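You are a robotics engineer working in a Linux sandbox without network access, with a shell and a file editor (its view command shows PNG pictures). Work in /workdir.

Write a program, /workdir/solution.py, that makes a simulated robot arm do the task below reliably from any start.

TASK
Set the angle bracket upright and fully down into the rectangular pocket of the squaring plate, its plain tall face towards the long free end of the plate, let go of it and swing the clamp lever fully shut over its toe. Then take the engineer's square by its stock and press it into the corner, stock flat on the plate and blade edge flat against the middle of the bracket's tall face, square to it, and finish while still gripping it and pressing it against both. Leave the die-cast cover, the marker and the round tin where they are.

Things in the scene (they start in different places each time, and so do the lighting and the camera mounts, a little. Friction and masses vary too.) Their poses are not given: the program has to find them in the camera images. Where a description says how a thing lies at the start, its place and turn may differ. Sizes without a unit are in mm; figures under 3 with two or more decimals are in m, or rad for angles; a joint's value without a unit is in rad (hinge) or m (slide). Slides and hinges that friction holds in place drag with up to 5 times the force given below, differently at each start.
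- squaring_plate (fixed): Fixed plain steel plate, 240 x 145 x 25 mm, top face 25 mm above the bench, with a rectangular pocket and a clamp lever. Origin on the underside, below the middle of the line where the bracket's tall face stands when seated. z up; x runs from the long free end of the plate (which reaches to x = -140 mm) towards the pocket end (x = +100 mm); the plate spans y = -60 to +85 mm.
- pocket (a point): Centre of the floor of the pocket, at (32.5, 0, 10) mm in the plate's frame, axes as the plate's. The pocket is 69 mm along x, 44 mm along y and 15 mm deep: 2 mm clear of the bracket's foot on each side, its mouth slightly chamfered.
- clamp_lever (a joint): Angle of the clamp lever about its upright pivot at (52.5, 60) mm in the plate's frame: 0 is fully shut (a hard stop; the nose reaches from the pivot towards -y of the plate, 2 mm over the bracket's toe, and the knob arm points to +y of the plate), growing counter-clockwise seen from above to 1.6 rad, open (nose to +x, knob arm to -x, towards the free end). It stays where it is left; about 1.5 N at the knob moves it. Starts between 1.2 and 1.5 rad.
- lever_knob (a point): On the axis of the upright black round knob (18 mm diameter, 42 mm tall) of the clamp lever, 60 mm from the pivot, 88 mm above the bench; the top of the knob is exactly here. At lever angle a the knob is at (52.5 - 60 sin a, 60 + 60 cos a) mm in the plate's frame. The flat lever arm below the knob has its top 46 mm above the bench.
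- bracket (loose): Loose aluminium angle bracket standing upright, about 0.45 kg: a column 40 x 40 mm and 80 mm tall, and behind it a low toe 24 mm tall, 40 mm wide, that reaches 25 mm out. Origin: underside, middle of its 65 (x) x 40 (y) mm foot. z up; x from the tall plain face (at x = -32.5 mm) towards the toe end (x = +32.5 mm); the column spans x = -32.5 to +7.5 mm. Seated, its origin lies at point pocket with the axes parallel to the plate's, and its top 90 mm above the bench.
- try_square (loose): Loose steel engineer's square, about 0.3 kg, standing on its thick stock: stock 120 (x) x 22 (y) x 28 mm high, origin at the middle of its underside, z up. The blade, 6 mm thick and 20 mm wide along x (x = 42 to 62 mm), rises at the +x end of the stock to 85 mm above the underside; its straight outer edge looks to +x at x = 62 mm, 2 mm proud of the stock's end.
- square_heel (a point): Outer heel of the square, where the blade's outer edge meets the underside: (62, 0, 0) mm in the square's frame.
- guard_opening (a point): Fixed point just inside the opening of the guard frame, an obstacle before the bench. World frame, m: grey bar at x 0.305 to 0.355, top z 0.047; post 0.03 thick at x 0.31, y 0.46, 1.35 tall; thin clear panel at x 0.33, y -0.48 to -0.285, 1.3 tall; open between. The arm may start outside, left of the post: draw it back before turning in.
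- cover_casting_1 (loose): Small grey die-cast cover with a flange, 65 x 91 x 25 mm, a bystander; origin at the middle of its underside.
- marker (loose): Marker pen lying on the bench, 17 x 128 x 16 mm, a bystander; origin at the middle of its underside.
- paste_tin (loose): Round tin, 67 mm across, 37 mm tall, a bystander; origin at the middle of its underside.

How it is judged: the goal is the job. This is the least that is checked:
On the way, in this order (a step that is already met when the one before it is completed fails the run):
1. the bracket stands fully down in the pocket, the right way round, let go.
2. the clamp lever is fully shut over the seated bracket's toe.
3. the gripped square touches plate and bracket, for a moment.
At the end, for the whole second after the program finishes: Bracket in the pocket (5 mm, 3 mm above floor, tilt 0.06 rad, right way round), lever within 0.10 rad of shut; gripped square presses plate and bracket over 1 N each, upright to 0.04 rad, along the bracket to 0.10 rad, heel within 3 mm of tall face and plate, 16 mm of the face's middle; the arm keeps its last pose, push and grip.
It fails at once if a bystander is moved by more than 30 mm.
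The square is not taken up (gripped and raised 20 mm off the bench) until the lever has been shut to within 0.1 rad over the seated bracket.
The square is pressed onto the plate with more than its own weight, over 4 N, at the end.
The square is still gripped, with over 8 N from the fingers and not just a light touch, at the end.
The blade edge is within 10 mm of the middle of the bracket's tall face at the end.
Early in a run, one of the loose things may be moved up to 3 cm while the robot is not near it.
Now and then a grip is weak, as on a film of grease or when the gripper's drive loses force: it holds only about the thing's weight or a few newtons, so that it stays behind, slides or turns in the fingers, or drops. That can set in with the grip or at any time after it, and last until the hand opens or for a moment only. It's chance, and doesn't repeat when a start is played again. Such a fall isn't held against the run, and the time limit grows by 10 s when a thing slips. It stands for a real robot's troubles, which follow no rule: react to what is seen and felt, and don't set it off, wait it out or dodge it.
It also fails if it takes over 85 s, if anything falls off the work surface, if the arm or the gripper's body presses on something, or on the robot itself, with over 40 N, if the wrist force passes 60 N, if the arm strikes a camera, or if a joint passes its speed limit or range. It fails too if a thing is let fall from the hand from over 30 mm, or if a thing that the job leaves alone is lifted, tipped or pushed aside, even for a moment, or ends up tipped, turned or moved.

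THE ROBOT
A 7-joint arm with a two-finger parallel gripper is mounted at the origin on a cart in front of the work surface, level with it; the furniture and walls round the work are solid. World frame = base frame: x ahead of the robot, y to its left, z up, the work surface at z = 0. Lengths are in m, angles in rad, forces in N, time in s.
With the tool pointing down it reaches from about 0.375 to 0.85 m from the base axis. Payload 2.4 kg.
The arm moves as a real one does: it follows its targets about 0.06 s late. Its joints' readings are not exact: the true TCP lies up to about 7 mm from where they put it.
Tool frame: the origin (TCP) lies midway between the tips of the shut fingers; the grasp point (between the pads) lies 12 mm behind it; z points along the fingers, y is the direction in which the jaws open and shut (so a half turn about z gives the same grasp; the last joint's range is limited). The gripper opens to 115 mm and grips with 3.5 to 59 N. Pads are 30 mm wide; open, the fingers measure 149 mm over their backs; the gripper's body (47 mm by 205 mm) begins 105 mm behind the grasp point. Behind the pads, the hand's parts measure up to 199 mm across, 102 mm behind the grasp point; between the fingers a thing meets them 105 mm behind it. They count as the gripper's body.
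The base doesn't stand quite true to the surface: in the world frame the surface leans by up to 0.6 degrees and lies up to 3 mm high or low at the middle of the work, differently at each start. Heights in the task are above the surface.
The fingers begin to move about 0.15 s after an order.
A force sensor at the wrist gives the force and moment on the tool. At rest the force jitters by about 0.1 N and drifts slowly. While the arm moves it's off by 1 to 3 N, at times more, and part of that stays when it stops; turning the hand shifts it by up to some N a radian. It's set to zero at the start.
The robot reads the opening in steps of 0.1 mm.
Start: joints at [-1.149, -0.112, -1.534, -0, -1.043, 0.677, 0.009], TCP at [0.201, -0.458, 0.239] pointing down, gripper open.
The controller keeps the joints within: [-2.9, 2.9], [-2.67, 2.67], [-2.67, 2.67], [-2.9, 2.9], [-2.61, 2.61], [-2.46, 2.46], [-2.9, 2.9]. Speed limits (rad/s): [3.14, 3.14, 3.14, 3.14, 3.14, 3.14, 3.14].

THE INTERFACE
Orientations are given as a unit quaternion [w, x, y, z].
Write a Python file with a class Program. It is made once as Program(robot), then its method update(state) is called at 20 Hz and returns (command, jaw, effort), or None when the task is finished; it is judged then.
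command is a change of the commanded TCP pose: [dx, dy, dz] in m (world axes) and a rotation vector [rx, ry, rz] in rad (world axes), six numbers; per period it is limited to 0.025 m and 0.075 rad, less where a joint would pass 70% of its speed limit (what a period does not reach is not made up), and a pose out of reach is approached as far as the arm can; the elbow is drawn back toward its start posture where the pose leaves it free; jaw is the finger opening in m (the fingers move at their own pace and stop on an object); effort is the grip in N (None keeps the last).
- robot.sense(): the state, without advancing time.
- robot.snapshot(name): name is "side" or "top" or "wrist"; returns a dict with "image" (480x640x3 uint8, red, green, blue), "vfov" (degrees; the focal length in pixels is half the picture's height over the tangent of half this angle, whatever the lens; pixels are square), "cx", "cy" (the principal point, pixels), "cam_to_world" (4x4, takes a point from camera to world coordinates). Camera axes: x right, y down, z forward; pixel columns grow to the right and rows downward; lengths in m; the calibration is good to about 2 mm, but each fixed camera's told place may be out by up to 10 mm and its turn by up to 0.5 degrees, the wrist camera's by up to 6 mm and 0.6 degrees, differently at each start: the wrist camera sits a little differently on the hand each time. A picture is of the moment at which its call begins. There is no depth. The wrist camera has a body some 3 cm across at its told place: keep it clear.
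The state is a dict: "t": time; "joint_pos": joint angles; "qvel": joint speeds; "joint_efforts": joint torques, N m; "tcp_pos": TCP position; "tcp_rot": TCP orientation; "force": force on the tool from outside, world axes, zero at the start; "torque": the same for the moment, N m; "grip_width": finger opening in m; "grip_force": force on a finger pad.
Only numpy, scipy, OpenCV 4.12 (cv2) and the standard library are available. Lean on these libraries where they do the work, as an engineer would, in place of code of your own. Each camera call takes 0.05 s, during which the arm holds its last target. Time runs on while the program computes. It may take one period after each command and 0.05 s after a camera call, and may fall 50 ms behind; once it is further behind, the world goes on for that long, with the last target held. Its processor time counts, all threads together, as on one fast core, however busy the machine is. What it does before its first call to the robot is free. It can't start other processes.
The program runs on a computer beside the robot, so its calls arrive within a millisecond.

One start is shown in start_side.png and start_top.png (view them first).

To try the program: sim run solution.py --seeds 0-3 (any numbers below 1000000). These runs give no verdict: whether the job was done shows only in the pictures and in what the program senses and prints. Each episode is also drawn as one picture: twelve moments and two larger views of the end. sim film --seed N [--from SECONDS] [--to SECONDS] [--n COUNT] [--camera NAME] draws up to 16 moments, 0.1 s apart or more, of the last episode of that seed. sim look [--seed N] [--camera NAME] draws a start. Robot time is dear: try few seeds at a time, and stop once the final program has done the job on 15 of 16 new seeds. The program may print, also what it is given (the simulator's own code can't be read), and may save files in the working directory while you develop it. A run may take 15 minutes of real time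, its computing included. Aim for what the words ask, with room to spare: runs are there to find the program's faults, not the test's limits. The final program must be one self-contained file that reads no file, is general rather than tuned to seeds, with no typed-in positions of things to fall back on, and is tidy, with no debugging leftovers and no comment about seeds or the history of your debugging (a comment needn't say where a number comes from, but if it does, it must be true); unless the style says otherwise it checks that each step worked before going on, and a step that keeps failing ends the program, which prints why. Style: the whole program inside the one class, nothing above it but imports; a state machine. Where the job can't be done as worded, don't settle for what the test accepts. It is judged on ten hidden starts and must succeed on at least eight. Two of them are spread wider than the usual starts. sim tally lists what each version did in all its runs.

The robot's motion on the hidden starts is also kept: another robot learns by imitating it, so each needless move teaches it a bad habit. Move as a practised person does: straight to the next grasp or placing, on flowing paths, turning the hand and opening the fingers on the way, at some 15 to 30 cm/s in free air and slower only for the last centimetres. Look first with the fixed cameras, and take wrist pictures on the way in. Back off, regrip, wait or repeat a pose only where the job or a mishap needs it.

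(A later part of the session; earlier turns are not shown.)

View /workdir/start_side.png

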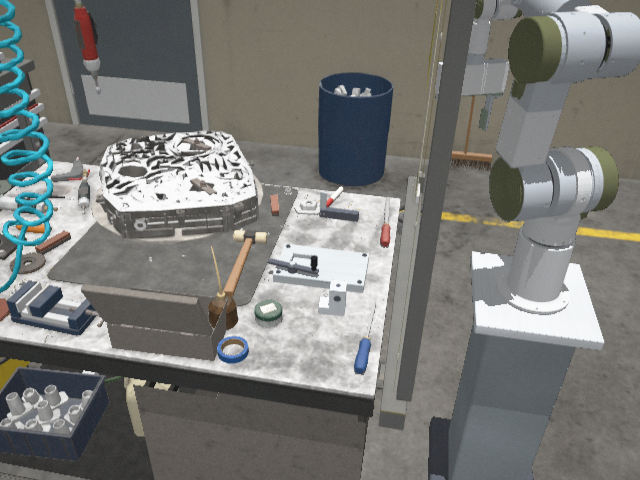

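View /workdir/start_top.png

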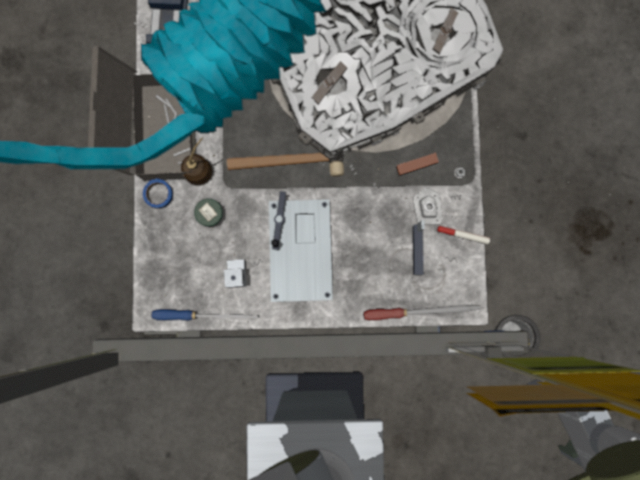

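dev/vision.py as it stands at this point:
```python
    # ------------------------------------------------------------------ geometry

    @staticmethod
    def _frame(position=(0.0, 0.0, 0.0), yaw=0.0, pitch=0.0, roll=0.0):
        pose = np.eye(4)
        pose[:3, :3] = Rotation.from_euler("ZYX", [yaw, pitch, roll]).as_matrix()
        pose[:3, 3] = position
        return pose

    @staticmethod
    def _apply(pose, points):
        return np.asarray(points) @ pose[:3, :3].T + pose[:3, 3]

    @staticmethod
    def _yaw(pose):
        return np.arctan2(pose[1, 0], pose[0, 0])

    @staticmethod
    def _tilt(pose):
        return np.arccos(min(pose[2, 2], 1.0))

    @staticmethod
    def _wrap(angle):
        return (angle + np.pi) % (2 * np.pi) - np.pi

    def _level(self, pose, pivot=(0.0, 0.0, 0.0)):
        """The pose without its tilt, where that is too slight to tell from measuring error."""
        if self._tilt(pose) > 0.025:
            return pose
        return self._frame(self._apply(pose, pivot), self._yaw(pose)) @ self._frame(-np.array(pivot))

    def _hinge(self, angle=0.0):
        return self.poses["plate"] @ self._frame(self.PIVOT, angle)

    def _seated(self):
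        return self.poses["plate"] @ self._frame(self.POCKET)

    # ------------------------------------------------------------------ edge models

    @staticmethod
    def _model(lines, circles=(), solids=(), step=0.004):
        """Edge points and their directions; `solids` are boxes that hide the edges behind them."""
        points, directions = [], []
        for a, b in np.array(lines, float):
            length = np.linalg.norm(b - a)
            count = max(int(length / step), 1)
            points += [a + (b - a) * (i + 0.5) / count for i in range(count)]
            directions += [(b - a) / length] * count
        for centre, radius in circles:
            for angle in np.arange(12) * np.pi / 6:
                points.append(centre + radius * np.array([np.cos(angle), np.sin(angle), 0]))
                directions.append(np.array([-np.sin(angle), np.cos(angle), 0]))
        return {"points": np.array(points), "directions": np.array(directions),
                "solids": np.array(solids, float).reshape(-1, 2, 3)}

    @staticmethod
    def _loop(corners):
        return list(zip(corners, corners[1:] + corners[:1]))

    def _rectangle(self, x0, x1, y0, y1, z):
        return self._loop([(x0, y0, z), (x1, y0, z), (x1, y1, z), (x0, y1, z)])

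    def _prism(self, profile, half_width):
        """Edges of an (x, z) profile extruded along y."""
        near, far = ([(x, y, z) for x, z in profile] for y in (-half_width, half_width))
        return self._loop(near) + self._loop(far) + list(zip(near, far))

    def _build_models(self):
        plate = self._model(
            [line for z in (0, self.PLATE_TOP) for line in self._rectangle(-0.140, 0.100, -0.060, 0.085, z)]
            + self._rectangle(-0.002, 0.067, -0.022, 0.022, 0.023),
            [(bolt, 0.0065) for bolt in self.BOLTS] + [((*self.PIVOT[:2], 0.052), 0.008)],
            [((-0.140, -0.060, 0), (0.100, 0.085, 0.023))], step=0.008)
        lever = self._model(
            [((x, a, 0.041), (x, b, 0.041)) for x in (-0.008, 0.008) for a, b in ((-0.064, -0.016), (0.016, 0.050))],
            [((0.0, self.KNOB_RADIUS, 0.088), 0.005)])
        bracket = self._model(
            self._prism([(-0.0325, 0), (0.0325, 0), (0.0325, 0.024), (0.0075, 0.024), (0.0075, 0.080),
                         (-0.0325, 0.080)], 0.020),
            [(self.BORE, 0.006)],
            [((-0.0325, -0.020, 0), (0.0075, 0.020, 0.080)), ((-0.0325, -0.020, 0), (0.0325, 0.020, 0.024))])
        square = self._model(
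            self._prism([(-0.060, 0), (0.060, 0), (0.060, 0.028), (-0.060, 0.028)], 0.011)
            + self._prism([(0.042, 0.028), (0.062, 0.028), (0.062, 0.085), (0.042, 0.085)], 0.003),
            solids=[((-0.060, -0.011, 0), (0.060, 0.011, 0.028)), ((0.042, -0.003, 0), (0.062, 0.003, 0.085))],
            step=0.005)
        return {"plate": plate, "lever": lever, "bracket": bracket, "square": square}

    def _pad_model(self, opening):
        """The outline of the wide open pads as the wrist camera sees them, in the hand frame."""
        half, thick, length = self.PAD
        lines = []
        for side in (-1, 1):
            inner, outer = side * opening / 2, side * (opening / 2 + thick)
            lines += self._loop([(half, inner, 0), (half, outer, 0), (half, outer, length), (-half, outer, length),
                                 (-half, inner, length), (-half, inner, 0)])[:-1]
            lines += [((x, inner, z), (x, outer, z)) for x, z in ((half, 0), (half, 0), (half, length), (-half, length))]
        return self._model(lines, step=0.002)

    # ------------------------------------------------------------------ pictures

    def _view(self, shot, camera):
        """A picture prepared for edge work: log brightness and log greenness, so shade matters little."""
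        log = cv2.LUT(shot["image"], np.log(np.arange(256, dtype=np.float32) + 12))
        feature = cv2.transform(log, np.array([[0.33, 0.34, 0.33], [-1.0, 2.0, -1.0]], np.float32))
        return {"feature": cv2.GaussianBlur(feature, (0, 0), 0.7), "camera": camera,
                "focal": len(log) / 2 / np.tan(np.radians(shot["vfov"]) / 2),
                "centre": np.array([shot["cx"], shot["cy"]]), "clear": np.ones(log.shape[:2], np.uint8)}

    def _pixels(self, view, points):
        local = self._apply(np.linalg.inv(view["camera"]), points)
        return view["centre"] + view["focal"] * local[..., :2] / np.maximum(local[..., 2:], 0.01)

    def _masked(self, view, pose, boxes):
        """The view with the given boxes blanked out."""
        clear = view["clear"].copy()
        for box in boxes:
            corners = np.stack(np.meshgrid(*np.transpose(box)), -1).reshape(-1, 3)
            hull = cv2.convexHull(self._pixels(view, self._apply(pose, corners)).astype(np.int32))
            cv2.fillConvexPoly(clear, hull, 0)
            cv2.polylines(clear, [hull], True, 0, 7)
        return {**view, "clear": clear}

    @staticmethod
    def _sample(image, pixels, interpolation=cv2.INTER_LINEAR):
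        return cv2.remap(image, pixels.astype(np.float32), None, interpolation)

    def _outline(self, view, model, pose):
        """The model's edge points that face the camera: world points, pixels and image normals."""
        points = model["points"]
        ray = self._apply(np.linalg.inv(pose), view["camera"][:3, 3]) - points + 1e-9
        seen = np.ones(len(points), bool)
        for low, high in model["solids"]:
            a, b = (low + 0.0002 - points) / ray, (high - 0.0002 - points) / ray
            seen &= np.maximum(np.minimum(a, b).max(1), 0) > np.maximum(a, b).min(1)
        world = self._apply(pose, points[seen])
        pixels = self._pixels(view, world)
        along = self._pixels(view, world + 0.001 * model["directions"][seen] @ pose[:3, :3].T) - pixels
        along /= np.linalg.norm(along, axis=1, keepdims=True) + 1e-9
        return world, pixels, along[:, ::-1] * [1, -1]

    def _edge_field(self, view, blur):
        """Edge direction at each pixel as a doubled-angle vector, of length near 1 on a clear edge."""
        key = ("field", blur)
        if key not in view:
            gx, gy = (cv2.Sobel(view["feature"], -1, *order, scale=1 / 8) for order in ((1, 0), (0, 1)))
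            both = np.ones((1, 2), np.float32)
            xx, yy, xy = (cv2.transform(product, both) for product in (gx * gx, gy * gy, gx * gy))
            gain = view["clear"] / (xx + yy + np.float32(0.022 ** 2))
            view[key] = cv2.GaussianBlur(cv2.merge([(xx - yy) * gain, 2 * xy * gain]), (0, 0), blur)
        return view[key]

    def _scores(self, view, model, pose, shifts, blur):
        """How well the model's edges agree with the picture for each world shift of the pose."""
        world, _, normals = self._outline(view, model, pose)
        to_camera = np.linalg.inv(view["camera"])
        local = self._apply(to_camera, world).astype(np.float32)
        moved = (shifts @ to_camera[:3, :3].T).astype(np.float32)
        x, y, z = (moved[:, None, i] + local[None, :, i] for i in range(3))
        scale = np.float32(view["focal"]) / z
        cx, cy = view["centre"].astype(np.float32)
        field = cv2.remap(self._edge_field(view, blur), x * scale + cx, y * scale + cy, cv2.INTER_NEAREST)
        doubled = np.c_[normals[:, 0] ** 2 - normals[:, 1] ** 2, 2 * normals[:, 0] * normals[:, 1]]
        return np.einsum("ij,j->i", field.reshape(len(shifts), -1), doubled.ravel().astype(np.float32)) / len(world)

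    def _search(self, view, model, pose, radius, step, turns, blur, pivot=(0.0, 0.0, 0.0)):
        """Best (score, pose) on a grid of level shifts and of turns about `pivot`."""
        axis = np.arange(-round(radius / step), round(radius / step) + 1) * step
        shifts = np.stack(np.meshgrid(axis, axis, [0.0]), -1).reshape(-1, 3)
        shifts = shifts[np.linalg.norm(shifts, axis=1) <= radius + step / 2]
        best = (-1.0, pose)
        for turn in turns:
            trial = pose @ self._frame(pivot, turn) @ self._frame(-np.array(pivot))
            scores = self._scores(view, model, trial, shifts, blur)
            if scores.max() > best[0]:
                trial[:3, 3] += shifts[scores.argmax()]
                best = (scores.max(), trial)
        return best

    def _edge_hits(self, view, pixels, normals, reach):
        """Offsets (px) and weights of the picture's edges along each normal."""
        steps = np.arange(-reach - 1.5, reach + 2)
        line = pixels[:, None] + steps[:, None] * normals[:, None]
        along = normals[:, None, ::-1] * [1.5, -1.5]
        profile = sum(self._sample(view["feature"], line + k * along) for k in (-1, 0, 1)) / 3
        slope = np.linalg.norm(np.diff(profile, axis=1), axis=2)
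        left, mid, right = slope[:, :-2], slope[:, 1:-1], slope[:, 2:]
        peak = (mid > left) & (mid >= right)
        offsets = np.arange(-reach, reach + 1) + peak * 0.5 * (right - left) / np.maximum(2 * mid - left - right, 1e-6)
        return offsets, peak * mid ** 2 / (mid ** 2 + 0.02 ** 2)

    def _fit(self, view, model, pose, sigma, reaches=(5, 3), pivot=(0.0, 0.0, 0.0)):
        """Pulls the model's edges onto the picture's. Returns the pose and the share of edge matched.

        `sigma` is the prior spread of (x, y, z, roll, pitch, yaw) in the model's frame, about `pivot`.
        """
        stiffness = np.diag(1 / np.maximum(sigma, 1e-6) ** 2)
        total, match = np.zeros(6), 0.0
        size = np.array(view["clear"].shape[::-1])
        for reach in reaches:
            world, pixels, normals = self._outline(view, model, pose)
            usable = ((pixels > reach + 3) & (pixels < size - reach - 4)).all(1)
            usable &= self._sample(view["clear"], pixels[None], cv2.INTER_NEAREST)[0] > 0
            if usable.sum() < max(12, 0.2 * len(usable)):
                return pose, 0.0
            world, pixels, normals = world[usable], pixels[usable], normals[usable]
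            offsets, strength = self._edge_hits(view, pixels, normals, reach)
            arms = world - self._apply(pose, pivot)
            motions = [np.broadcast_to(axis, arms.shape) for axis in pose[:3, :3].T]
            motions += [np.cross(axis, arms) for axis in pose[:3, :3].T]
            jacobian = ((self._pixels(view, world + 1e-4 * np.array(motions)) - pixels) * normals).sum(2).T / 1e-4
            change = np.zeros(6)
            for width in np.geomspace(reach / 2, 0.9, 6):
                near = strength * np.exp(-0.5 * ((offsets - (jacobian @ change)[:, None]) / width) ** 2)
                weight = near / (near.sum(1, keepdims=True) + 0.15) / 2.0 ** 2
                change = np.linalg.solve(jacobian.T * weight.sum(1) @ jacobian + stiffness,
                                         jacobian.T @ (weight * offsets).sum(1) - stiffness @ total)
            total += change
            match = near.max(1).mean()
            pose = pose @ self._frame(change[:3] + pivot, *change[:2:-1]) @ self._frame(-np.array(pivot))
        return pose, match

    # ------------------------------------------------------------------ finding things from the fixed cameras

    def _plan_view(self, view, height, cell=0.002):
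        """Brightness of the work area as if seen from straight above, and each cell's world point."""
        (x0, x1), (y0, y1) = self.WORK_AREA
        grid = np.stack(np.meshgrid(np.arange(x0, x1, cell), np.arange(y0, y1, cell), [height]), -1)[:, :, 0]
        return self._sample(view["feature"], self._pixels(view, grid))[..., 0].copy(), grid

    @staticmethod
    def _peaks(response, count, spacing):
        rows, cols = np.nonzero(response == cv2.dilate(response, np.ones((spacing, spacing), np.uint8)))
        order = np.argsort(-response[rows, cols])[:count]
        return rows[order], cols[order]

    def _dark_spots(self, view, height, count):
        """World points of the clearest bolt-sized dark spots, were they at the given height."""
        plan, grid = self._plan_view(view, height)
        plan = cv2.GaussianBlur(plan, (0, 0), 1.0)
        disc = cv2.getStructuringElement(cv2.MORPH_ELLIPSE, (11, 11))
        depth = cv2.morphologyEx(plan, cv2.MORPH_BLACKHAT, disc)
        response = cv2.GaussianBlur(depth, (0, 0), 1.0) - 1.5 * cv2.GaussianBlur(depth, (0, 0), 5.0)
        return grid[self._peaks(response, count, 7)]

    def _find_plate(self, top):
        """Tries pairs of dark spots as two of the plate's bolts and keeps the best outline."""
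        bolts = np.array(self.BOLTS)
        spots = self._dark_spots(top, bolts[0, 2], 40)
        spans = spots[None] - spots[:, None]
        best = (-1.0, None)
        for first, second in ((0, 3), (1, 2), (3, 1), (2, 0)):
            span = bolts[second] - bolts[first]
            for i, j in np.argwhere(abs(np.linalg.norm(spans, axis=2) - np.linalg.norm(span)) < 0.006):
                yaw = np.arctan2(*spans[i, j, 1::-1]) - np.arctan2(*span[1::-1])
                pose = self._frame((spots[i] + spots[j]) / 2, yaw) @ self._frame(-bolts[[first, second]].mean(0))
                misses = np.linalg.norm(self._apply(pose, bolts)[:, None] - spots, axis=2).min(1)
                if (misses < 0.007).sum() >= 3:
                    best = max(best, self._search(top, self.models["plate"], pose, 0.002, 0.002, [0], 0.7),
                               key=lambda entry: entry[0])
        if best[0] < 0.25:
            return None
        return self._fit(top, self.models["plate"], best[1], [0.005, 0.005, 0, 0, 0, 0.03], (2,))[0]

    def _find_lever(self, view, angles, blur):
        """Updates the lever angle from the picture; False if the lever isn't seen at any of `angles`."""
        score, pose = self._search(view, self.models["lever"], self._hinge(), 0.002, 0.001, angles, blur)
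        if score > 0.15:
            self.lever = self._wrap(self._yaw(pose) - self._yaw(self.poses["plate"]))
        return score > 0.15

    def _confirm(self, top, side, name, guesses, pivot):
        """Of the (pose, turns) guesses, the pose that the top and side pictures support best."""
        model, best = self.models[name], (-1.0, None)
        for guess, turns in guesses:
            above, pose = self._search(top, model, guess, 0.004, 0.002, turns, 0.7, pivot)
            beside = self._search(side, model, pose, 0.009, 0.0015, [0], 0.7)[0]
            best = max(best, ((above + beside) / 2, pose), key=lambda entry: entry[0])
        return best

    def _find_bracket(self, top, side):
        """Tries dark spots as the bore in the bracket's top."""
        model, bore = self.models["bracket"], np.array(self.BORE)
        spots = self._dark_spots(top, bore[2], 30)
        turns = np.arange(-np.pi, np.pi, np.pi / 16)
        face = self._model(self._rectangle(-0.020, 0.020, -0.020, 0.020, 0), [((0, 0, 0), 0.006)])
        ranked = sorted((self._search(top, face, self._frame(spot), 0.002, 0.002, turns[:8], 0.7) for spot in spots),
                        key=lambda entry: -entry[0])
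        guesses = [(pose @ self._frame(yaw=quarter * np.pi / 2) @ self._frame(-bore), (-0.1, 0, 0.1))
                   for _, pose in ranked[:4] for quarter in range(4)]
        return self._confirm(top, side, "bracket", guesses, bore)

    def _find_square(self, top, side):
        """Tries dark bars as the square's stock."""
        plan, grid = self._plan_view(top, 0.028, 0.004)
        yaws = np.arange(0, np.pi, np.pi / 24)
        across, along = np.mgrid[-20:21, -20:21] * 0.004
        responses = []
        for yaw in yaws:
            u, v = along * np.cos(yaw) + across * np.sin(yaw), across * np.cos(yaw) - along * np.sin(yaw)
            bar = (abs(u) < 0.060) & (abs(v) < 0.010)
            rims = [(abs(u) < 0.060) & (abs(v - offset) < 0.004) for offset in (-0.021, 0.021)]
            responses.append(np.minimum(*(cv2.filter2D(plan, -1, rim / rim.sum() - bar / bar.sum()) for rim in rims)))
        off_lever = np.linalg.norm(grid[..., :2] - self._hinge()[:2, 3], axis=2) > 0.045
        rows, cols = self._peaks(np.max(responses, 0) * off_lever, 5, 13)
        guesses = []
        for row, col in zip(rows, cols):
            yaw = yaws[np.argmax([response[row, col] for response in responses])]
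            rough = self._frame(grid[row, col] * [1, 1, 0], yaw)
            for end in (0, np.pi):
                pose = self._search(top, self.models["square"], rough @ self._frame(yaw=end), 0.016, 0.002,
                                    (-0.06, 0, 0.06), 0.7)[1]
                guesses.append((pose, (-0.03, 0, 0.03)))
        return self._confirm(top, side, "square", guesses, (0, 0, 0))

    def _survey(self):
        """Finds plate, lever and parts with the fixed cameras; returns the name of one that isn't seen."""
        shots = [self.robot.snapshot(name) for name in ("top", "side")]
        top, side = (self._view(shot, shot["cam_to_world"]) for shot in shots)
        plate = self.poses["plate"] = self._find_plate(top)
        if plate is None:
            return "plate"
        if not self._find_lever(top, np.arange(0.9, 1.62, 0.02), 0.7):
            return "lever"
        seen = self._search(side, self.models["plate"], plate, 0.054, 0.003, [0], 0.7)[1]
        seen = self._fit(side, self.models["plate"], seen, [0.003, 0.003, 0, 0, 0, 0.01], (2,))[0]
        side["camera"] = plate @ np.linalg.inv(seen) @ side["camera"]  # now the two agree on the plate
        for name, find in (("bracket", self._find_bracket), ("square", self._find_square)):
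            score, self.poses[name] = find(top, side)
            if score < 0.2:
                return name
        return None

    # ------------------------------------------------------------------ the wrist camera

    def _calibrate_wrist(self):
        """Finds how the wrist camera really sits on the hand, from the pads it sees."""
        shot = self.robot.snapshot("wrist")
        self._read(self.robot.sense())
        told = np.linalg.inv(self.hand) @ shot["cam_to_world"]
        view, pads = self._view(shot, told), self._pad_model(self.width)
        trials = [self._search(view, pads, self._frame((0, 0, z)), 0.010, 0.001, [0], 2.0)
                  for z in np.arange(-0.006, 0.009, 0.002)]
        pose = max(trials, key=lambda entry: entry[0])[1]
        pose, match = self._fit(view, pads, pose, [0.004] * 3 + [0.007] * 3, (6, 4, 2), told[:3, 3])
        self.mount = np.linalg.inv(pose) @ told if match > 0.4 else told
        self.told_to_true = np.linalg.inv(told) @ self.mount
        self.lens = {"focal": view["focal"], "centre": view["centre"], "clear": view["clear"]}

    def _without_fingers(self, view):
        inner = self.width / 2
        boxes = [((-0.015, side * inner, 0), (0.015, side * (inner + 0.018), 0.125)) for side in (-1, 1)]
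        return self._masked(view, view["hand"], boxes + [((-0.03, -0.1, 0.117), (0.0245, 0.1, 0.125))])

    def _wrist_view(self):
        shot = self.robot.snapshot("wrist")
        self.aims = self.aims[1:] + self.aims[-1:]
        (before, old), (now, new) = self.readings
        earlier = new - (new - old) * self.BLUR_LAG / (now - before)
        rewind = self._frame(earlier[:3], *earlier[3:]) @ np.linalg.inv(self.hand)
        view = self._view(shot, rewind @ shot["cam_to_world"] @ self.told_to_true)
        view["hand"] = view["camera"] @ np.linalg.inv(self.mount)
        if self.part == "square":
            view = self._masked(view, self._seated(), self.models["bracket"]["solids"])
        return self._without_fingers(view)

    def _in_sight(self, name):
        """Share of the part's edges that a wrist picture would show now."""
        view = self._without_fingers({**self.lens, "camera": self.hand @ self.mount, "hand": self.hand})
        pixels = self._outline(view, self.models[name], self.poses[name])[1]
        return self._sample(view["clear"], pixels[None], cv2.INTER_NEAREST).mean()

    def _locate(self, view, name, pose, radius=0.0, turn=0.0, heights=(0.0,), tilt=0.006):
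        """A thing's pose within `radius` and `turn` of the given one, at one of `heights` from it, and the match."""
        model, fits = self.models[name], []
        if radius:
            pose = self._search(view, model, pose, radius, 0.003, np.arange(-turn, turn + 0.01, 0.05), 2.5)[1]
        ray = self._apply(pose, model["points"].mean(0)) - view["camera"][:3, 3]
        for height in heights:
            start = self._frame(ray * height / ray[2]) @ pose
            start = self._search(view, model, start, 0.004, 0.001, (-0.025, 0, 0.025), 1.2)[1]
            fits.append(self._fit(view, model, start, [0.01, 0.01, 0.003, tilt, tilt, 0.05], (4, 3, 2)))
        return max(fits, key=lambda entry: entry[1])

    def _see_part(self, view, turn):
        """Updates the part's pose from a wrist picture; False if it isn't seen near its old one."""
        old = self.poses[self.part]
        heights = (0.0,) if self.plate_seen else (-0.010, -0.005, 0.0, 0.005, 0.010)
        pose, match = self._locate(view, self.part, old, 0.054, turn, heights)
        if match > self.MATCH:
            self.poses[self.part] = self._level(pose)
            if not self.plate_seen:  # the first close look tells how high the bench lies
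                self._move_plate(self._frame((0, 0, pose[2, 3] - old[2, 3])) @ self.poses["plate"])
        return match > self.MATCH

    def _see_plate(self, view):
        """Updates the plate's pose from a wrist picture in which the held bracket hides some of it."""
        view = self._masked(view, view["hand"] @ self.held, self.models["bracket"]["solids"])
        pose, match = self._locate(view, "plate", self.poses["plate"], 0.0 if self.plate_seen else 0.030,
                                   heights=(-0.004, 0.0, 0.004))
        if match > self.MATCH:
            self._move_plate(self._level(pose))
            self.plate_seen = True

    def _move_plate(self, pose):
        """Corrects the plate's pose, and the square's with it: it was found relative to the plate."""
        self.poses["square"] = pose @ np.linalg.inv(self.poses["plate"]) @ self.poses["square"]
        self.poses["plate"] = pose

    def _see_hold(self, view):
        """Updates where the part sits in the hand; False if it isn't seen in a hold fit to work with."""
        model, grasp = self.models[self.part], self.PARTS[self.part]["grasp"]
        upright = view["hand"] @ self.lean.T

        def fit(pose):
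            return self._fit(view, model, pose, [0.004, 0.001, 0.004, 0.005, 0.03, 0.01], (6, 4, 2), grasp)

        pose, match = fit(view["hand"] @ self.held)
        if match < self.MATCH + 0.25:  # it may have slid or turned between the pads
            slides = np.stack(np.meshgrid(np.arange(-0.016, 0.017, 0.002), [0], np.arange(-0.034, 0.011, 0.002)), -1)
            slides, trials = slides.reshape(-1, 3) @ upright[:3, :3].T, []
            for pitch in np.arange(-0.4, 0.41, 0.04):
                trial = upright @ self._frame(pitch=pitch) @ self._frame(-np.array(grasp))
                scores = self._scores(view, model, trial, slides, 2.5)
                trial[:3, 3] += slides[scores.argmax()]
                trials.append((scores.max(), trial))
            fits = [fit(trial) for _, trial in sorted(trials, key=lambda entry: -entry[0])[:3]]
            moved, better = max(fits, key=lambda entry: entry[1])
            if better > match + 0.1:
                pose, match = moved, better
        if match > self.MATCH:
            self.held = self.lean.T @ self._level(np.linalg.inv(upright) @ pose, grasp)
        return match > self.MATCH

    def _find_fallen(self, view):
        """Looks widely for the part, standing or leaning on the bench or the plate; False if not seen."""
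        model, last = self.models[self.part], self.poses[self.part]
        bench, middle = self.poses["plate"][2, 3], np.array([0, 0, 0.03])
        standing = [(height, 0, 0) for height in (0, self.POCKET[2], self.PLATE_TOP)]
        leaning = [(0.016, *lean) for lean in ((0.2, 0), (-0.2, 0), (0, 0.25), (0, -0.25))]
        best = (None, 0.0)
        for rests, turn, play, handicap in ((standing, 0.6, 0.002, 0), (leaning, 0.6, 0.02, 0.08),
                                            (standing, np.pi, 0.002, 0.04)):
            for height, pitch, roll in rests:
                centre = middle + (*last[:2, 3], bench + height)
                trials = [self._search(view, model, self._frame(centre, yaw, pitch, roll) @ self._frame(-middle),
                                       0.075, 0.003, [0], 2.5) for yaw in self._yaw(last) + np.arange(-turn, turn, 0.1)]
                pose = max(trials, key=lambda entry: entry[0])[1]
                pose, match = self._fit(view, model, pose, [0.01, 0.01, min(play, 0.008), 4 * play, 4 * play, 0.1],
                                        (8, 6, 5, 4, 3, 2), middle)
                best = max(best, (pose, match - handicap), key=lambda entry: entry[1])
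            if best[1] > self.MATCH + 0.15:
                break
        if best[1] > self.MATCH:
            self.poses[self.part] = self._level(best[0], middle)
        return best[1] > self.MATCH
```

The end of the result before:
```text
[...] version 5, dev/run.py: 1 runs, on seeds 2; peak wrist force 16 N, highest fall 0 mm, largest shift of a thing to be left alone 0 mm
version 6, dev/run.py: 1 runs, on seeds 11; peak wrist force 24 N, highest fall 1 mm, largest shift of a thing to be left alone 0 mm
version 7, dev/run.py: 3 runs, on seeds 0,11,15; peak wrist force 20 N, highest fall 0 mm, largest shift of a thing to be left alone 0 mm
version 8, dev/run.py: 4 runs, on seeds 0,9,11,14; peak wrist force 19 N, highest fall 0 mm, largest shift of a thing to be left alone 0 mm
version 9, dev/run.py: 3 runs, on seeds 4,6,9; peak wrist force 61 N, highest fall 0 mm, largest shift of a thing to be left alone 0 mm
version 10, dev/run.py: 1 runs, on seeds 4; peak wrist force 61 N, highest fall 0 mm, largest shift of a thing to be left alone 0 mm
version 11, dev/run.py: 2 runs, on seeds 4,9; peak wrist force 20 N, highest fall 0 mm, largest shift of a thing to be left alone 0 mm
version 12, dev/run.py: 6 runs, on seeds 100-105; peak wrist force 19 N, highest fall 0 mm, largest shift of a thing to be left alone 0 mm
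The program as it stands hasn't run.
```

```bash
cd /workdir && grep -n "def _search" -A52 dev/vision.py | sed -n 1,60p; python3 dev/t4.py
```

View /workdir/start_top.png

View /workdir/start_side.png

```text
166:    def _search(self, view, model, pose, radius, step, turns, blur, pivot=(0.0, 0.0, 0.0)):
167-        """Best (score, pose) on a grid of level shifts and of turns about `pivot`."""
168-        axis = np.arange(-round(radius / step), round(radius / step) + 1) * step
169-        shifts = np.stack(np.meshgrid(axis, axis, [0.0]), -1).reshape(-1, 3)
170-        shifts = shifts[np.linalg.norm(shifts, axis=1) <= radius + step / 2]
171-        best = (-1.0, pose)
172-        for turn in turns:
173-            trial = pose @ self._frame(pivot, turn) @ self._frame(-np.array(pivot))
174-            scores = self._scores(view, model, trial, shifts, blur)
175-            if scores.max() > best[0]:
176-                trial[:3, 3] += shifts[scores.argmax()]
177-                best = (scores.max(), trial)
178-        return best
179-
180-    def _edge_hits(self, view, pixels, normals, reach):
181-        """Offsets (px) and weights of the picture's edges along each normal."""
182-        steps = np.arange(-reach - 1.5, reach + 2)
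183-        line = pixels[:, None] + steps[:, None] * normals[:, None]
184-        along = normals[:, None, ::-1] * [1.5, -1.5]
185-        profile = sum(self._sample(view["feature"], line + k * along) for k in (-1, 0, 1)) / 3
186-        slope = np.linalg.norm(np.diff(profile, axis=1), axis=2)
187-        left, mid, right = slope[:, :-2], slope[:, 1:-1], slope[:, 2:]
188-        peak = (mid > left) & (mid >= right)
189-        offsets = np.arange(-reach, reach + 1) + peak * 0.5 * (right - left) / np.maximum(2 * mid - left - right, 1e-6)
190-        return offsets, peak * mid ** 2 / (mid ** 2 + 0.02 ** 2)
191-
192-    def _fit(self, view, model, pose, sigma, reaches=(5, 3), pivot=(0.0, 0.0, 0.0)):
193-        """Pulls the model's edges onto the picture's. Returns the pose and the share of edge matched.
194-
195-        `sigma` is the prior spread of (x, y, z, roll, pitch, yaw) in the model's frame, about `pivot`.
196-        """
197-        stiffness = np.diag(1 / np.maximum(sigma, 1e-6) ** 2)
198-        total, match = np.zeros(6), 0.0
199-        size = np.array(view["clear"].shape[::-1])
200-        for reach in reaches:
201-            world, pixels, normals = self._outline(view, model, pose)
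202-            usable = ((pixels > reach + 3) & (pixels < size - reach - 4)).all(1)
203-            usable &= self._sample(view["clear"], pixels[None], cv2.INTER_NEAREST)[0] > 0
204-            if usable.sum() < max(12, 0.2 * len(usable)):
205-                return pose, 0.0
206-            world, pixels, normals = world[usable], pixels[usable], normals[usable]
207-            offsets, strength = self._edge_hits(view, pixels, normals, reach)
208-            arms = world - self._apply(pose, pivot)
209-            motions = [np.broadcast_to(axis, arms.shape) for axis in pose[:3, :3].T]
210-            motions += [np.cross(axis, arms) for axis in pose[:3, :3].T]
211-            jacobian = ((self._pixels(view, world + 1e-4 * np.array(motions)) - pixels) * normals).sum(2).T / 1e-4
212-            change = np.zeros(6)
213-            for width in np.geomspace(reach / 2, 0.9, 6):
214-                near = strength * np.exp(-0.5 * ((offsets - (jacobian @ change)[:, None]) / width) ** 2)
215-                weight = near / (near.sum(1, keepdims=True) + 0.15) / 2.0 ** 2
216-                change = np.linalg.solve(jacobian.T * weight.sum(1) @ jacobian + stiffness,
217-                                         jacobian.T @ (weight * offsets).sum(1) - stiffness @ total)
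218-            total += change
0 0.53  | 0.76 [ 0.76  0.36 -1.57] (0.36 0.16 0.25) (0.40 0.22 0.25) | 0.43 [ 0.73 -0.26 -1.44] | 0.35 [0.53 0.3  0.  ]
1 0.49  | 0.63 [0.41 0.46 0.  ] (0.22 0.24 0.05) (0.25 0.37 0.49) | 0.58 [ 0.72 -0.24 -1.44] | 0.55 [0.59 0.46 0.  ] (0.22 0.20 0.02) (0.23 0.27 0.18)
2 0.32  | 0.99 [ 0.76  0.36 -1.57] (0.34 0.13 0.19) (0.37 0.24 0.42) | 0.41 [0.39 0.46 0.  ] | 0.39 [ 0.64  0.24 -0.39]
3 0.43  | 0.50 [ 0.73 -0.26 -1.44] (0.30 0.12 -0.21) (0.33 0.23 0.13) | 0.38 [ 0.76  0.46 -1.57] | 0.37 [ 0.55 -0.17  0.13]
4 0.55  | 0.66 [ 0.71 -0.25 -1.44] (0.32 0.22 -0.09) (0.35 0.29 0.08) | 0.58 [ 0.5  -0.3  -0.39] | 0.47 [0.72 0.16 1.44]
5 0.54  | 0.63 [ 0.72 -0.26 -1.44] (0.32 0.19 -0.16) (0.34 0.27 0.01) | 0.58 [ 0.76  0.46 -1.57] | 0.55 [ 0.58 -0.18 -0.13]
6 0.57  | 0.50 [ 0.73 -0.26 -1.44] (0.30 0.25 0.05) (0.32 0.29 0.02) | 0.50 [ 0.76  0.46 -1.57] | 0.45 [ 0.76  0.4  -1.57]
7 0.56  | 0.66 [ 0.76  0.36 -1.57] (0.39 0.17 0.23) (0.39 0.22 0.18) | 0.52 [0.54 0.26 0.  ] | 0.47 [ 0.73 -0.25 -1.44]
8 0.46  | 0.57 [ 0.5   0.18 -0.65] (0.53 0.67 0.49) (0.51 0.46 -0.02) | 0.56 [ 0.76  0.46 -1.57] | 0.54 [ 0.76  0.36 -1.57]
9 0.49  | 1.00 [ 0.76  0.36 -1.57] (0.34 0.14 0.18) (0.40 0.19 0.15) | 0.47 [ 0.59  0.27 -0.13] | 0.32 [0.42 0.46 0.39]
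10 0.52  | 0.55 [ 0.72 -0.25 -1.44] (0.32 0.16 -0.05) (0.33 0.20 0.04) | 0.46 [ 0.51 -0.21  0.13] | 0.35 [ 0.76  0.46 -1.57]
11 0.42  | 0.58 [ 0.72  0.34 -1.57] (0.32 0.21 0.18) (0.38 0.26 0.32) | 0.48 [ 0.71 -0.23 -1.44] | 0.46 [ 0.49  0.34 -0.39] (0.64 0.52 0.57) (0.47 0.28 -0.03)
12 0.55  | 0.61 [ 0.72 -0.24 -1.44] (0.31 0.18 -0.12) (0.34 0.25 0.09) | 0.56 [ 0.76  0.37 -1.57] | 0.47 [0.4  0.46 0.  ]
13 0.53  | 0.74 [ 0.76  0.36 -1.57] (0.33 0.24 0.25) (0.35 0.18 0.06) | 0.37 [0.44 0.46 0.  ] | 0.37 [0.53 0.46 0.  ]
14 0.50  | 0.52 [ 0.72 -0.24 -1.44] (0.29 0.26 -0.09) (0.31 0.31 0.11) | 0.48 [0.52 0.38 0.  ] | 0.47 [0.59 0.46 0.  ]
15 0.55  | 0.61 [ 0.72 -0.24 -1.44] (0.30 0.23 -0.04) (0.32 0.26 0.02) | 0.45 [ 0.76  0.46 -1.57] | 0.45 [ 0.56 -0.23 -0.39]
100 0.49  | 0.47 [ 0.72 -0.27 -1.44] (0.31 0.18 -0.06) (0.33 0.29 0.19) | 0.47 [ 0.57  0.19 -0.65] | 0.39 [ 0.73  0.32 -1.57]
101 0.56  | 0.52 [ 0.73 -0.26 -1.44] (0.32 0.21 -0.01) (0.36 0.26 0.16) | 0.46 [ 0.58 -0.17 -0.39] | 0.46 [ 0.76  0.46 -1.57]
102 0.50  | 0.74 [ 0.76  0.36 -1.57] (0.41 0.22 0.26) (0.37 0.25 0.26) | 0.58 [ 0.53  0.25 -0.52] | 0.44 [0.61 0.46 0.  ]
103 0.59  | 0.90 [0.4  0.46 0.  ] (0.24 0.15 0.03) (0.29 0.42 0.59) | 0.81 [0.59 0.46 0.  ] (0.23 0.20 0.04) (0.24 0.27 0.19) | 0.62 [ 0.72 -0.23 -1.44]
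104 0.40  | 0.56 [ 0.71 -0.24 -1.44] (0.31 0.23 -0.09) (0.33 0.29 0.01) | 0.50 [ 0.73  0.34 -1.57] | 0.40 [0.72 0.15 1.44]
105 0.53  | 1.11 [ 0.76  0.37 -1.57] (0.39 0.22 0.11) (0.40 0.26 0.27) | 0.92 [0.44 0.46 0.  ] | 0.91 [0.39 0.46 0.  ]
200 0.53  | 0.64 [ 0.72 -0.26 -1.44] (0.32 0.16 -0.17) (0.35 0.26 0.16) | 0.46 [ 0.72  0.14 -1.57] | 0.44 [ 0.54 -0.26  0.39]
201 0.48  | 0.69 [ 0.72 -0.24 -1.44] (0.32 0.24 -0.07) (0.36 0.30 0.03) | 0.44 [ 0.76  0.41 -1.57] | 0.42 [0.38 0.46 0.  ]
202 0.53  | 0.67 [ 0.76  0.36 -1.57] (0.38 0.20 0.17) (0.35 0.18 0.25) | 0.35 [ 0.73 -0.26 -1.57] | 0.31 [ 0.43 -0.18  1.44]
203 0.52  | 0.67 [0.42 0.46 0.  ] (0.27 0.18 0.03) (0.35 0.39 0.55) | 0.58 [0.59 0.46 0.  ] (0.22 0.19 0.01) (0.23 0.22 0.16) | 0.51 [ 0.72 -0.25 -1.44]
204 0.57  | 0.67 [ 0.76  0.35 -1.57] (0.28 0.20 0.25) (0.36 0.16 0.11) | 0.41 [ 0.51 -0.12 -0.39] | 0.36 [ 0.73 -0.26 -1.44]
205 0.36  | 0.44 [ 0.42 -0.18 -1.57] (0.64 0.51 0.54) (0.59 0.52 0.65) | 0.34 [ 0.52  0.33 -0.39] | 0.32 [ 0.73  0.15 -1.57]
206 0.46  | 0.49 [ 0.72 -0.26 -1.44] (0.31 0.19 -0.09) (0.32 0.24 0.16) | 0.43 [ 0.5  -0.24  0.  ] | 0.43 [0.73 0.32 1.44]
207 0.46  | 0.56 [ 0.72 -0.26 -1.44] (0.30 0.15 -0.16) (0.33 0.22 0.03) | 0.50 [0.73 0.31 1.44] | 0.38 [ 0.55  0.3  -0.13]
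208 0.48  | 0.52 [ 0.72 -0.25 -1.57] (0.33 0.22 -0.02) (0.36 0.30 0.23) | 0.46 [ 0.74  0.38 -1.44] | 0.39 [0.55 0.28 0.26]
209 0.45  | 0.53 [0.52 0.36 0.  ] (0.53 0.60 0.50) (0.56 0.50 0.06) | 0.49 [ 0.72 -0.26 -1.44] | 0.28 [ 0.76  0.4  -1.57]
210 0.51  | 0.50 [ 0.5  -0.26  0.26] (0.59 0.78 0.67) (0.54 0.36 0.13) | 0.46 [ 0.72 -0.25 -1.44] | 0.36 [ 0.76  0.44 -1.57]
211 0.46  | 0.53 [ 0.72 -0.26 -1.44] (0.29 0.17 -0.16) (0.31 0.21 0.01) | 0.39 [0.73 0.3  1.44] | 0.35 [0.72 0.15 1.44]
212 0.50  | 0.63 [ 0.76  0.36 -1.57] (0.31 0.17 0.28) (0.36 0.14 0.07) | 0.50 [ 0.54 -0.22  0.  ] | 0.40 [ 0.73 -0.26 -1.44]
213 0.51  | 0.50 [ 0.72 -0.26 -1.44] (0.32 0.19 -0.17) (0.33 0.27 0.12) | 0.40 [0.73 0.33 1.44] | 0.39 [0.51 0.22 0.26]
214 0.47  | 0.48 [ 0.72 -0.26 -1.44] (0.30 0.22 -0.07) (0.32 0.29 0.20) | 0.44 [ 0.76  0.46 -1.57] | 0.33 [0.48 0.46 0.65]
215 0.45  | 0.57 [ 0.72 -0.26 -1.44] (0.31 0.23 -0.01) (0.31 0.24 0.04) | 0.39 [0.5 0.2 0. ] | 0.39 [ 0.51 -0.17  1.44]
216 0.49  | 0.50 [ 0.72 -0.22 -1.44] (0.31 0.20 -0.06) (0.33 0.29 0.18) | 0.45 [ 0.51 -0.18 -0.13] | 0.43 [0.38 0.46 0.  ]
217 0.49  | 0.76 [0.4  0.46 0.  ] (0.19 0.19 0.05) (0.23 0.22 0.45) | 0.65 [0.6  0.46 0.  ] (0.22 0.21 -0.01) (0.23 0.27 0.18) | 0.45 [ 0.76  0.38 -1.57]
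218 0.47  | 0.54 [ 0.72 -0.25 -1.44] (0.31 0.21 -0.06) (0.33 0.26 0.00) | 0.46 [ 0.76  0.46 -1.57] | 0.38 [ 0.38  0.33 -1.57]
219 0.53  | 0.68 [ 0.73  0.38 -1.57] (0.39 0.19 0.13) (0.40 0.23 0.31) | 0.61 [ 0.72 -0.24 -1.44] | 0.48 [ 0.72  0.15 -1.57]
220 0.45  | 0.46 [ 0.76  0.46 -1.57] (0.24 -0.07 0.16) (0.40 -0.12 0.02) | 0.39 [ 0.73 -0.25 -1.57] | 0.35 [0.67 0.26 0.13]
221 0.45  | 0.63 [ 0.73  0.36 -1.57] (0.40 0.19 0.15) (0.39 0.19 0.19) | 0.51 [ 0.72 -0.25 -1.44] | 0.40 [0.72 0.15 1.44]
222 0.52  | 0.42 [ 0.76  0.46 -1.57] (0.11 -0.07 0.24) (0.19 -0.17 -0.38) | 0.41 [ 0.72 -0.25 -1.44] | 0.41 [0.56 0.18 0.  ]
223 0.42  | 0.62 [0.41 0.46 0.  ] (0.26 0.18 0.03) (0.33 0.34 0.53) | 0.55 [0.52 0.46 0.  ] (0.19 0.15 0.08) (0.20 0.19 0.03) | 0.55 [0.6  0.46 0.  ] (0.21 0.23 0.08) (0.22 0.21 0.17)
224 0.56  | 0.49 [ 0.72 -0.24 -1.44] (0.30 0.22 -0.07) (0.33 0.26 0.05) | 0.45 [ 0.73  0.34 -1.57] | 0.41 [ 0.51 -0.25 -0.26]
225 0.47  | 0.67 [ 0.76  0.36 -1.57] (0.33 0.21 0.13) (0.38 0.23 0.23) | 0.53 [ 0.76  0.46 -1.57] | 0.47 [ 0.72 -0.23 -1.44]
226 0.49  | 0.82 [ 0.76  0.35 -1.57] (0.36 0.21 0.18) (0.37 0.17 0.16) | 0.36 [ 0.38 -0.17 -1.57] | 0.27 [0.6  0.27 0.  ]
227 0.52  | 0.45 [ 0.71 -0.28 -1.44] (0.30 0.22 -0.04) (0.33 0.29 0.02) | 0.43 [ 0.73  0.33 -1.57] | 0.38 [ 0.54  0.26 -0.39]
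228 0.48  | 0.51 [ 0.76  0.36 -1.57] (0.36 0.23 0.14) (0.32 0.22 0.30) | 0.50 [ 0.72 -0.25 -1.44] | 0.44 [ 0.76  0.46 -1.57]
229 0.44  | 0.53 [0.42 0.46 0.  ] (0.27 0.24 0.01) (0.34 0.32 0.50) | 0.48 [ 0.72 -0.24 -1.44] | 0.47 [0.59 0.46 0.  ] (0.22 0.21 0.03) (0.22 0.19 0.15)
230 0.52  | 0.56 [ 0.76  0.37 -1.57] (0.34 0.17 0.15) (0.36 0.08 -0.06) | 0.47 [ 0.56 -0.16  0.39] | 0.46 [ 0.73 -0.25 -1.44]
231 0.39  | 0.67 [ 0.76  0.34 -1.57] (0.36 0.23 0.22) (0.35 0.17 0.36) | 0.41 [ 0.59 -0.13 -0.13] | 0.27 [ 0.38  0.18 -1.57]
232 0.53  | 0.60 [ 0.72 -0.28 -1.44] (0.31 0.18 -0.14) (0.35 0.21 -0.06) | 0.44 [ 0.72  0.14 -1.57] | 0.43 [0.73 0.34 1.44]
233 0.43  | 0.59 [0.59 0.46 0.  ] (0.20 0.19 0.04) (0.21 0.28 0.20) | 0.58 [0.52 0.46 0.  ] (0.21 0.14 -0.01) (0.25 0.22 0.07) | 0.53 [ 0.72 -0.24 -1.44]
234 0.46  | 0.44 [ 0.42 -0.18 -1.57] (0.70 0.54 0.64) (0.66 0.59 0.72) | 0.39 [ 0.76  0.36 -1.57] | 0.38 [ 0.47 -0.37  0.39]
235 0.54  | 0.81 [ 0.76  0.36 -1.57] (0.36 0.18 0.26) (0.37 0.23 0.30) | 0.49 [0.44 0.46 0.  ] | 0.49 [0.39 0.46 0.  ]
236 0.60  | 0.85 [ 0.76  0.35 -1.57] (0.43 0.16 0.12) (0.41 0.23 0.19) | 0.44 [ 0.73 -0.26 -1.57] | 0.34 [0.59 0.27 0.13]
237 0.52  | 0.54 [ 0.52  0.3  -0.39] (0.61 0.65 0.54) (0.52 0.44 0.02) | 0.49 [ 0.72 -0.26 -1.44] | 0.46 [ 0.73  0.34 -1.57]
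238 0.46  | 0.54 [ 0.7  -0.25 -1.44] (0.29 0.20 0.02) (0.32 0.21 0.06) | 0.49 [ 0.5   0.22 -0.26] | 0.43 [0.71 0.16 1.44]
239 0.45  | 1.09 [ 0.76  0.34 -1.57] (0.43 0.17 0.20) (0.42 0.24 0.27) | 0.45 [0.52 0.24 0.13] | 0.38 [ 0.73 -0.26  1.44]
240 0.54  | 0.57 [ 0.73  0.34 -1.57] (0.34 0.19 0.19) (0.34 0.23 0.03) | 0.53 [ 0.72 -0.28 -1.44] | 0.41 [0.72 0.14 1.44]
241 0.49  | 0.62 [ 0.52  0.18 -0.39] (0.49 0.64 0.49) (0.45 0.47 0.09) | 0.49 [ 0.72 -0.26 -1.44] | 0.42 [ 0.38  0.34 -1.57]
```

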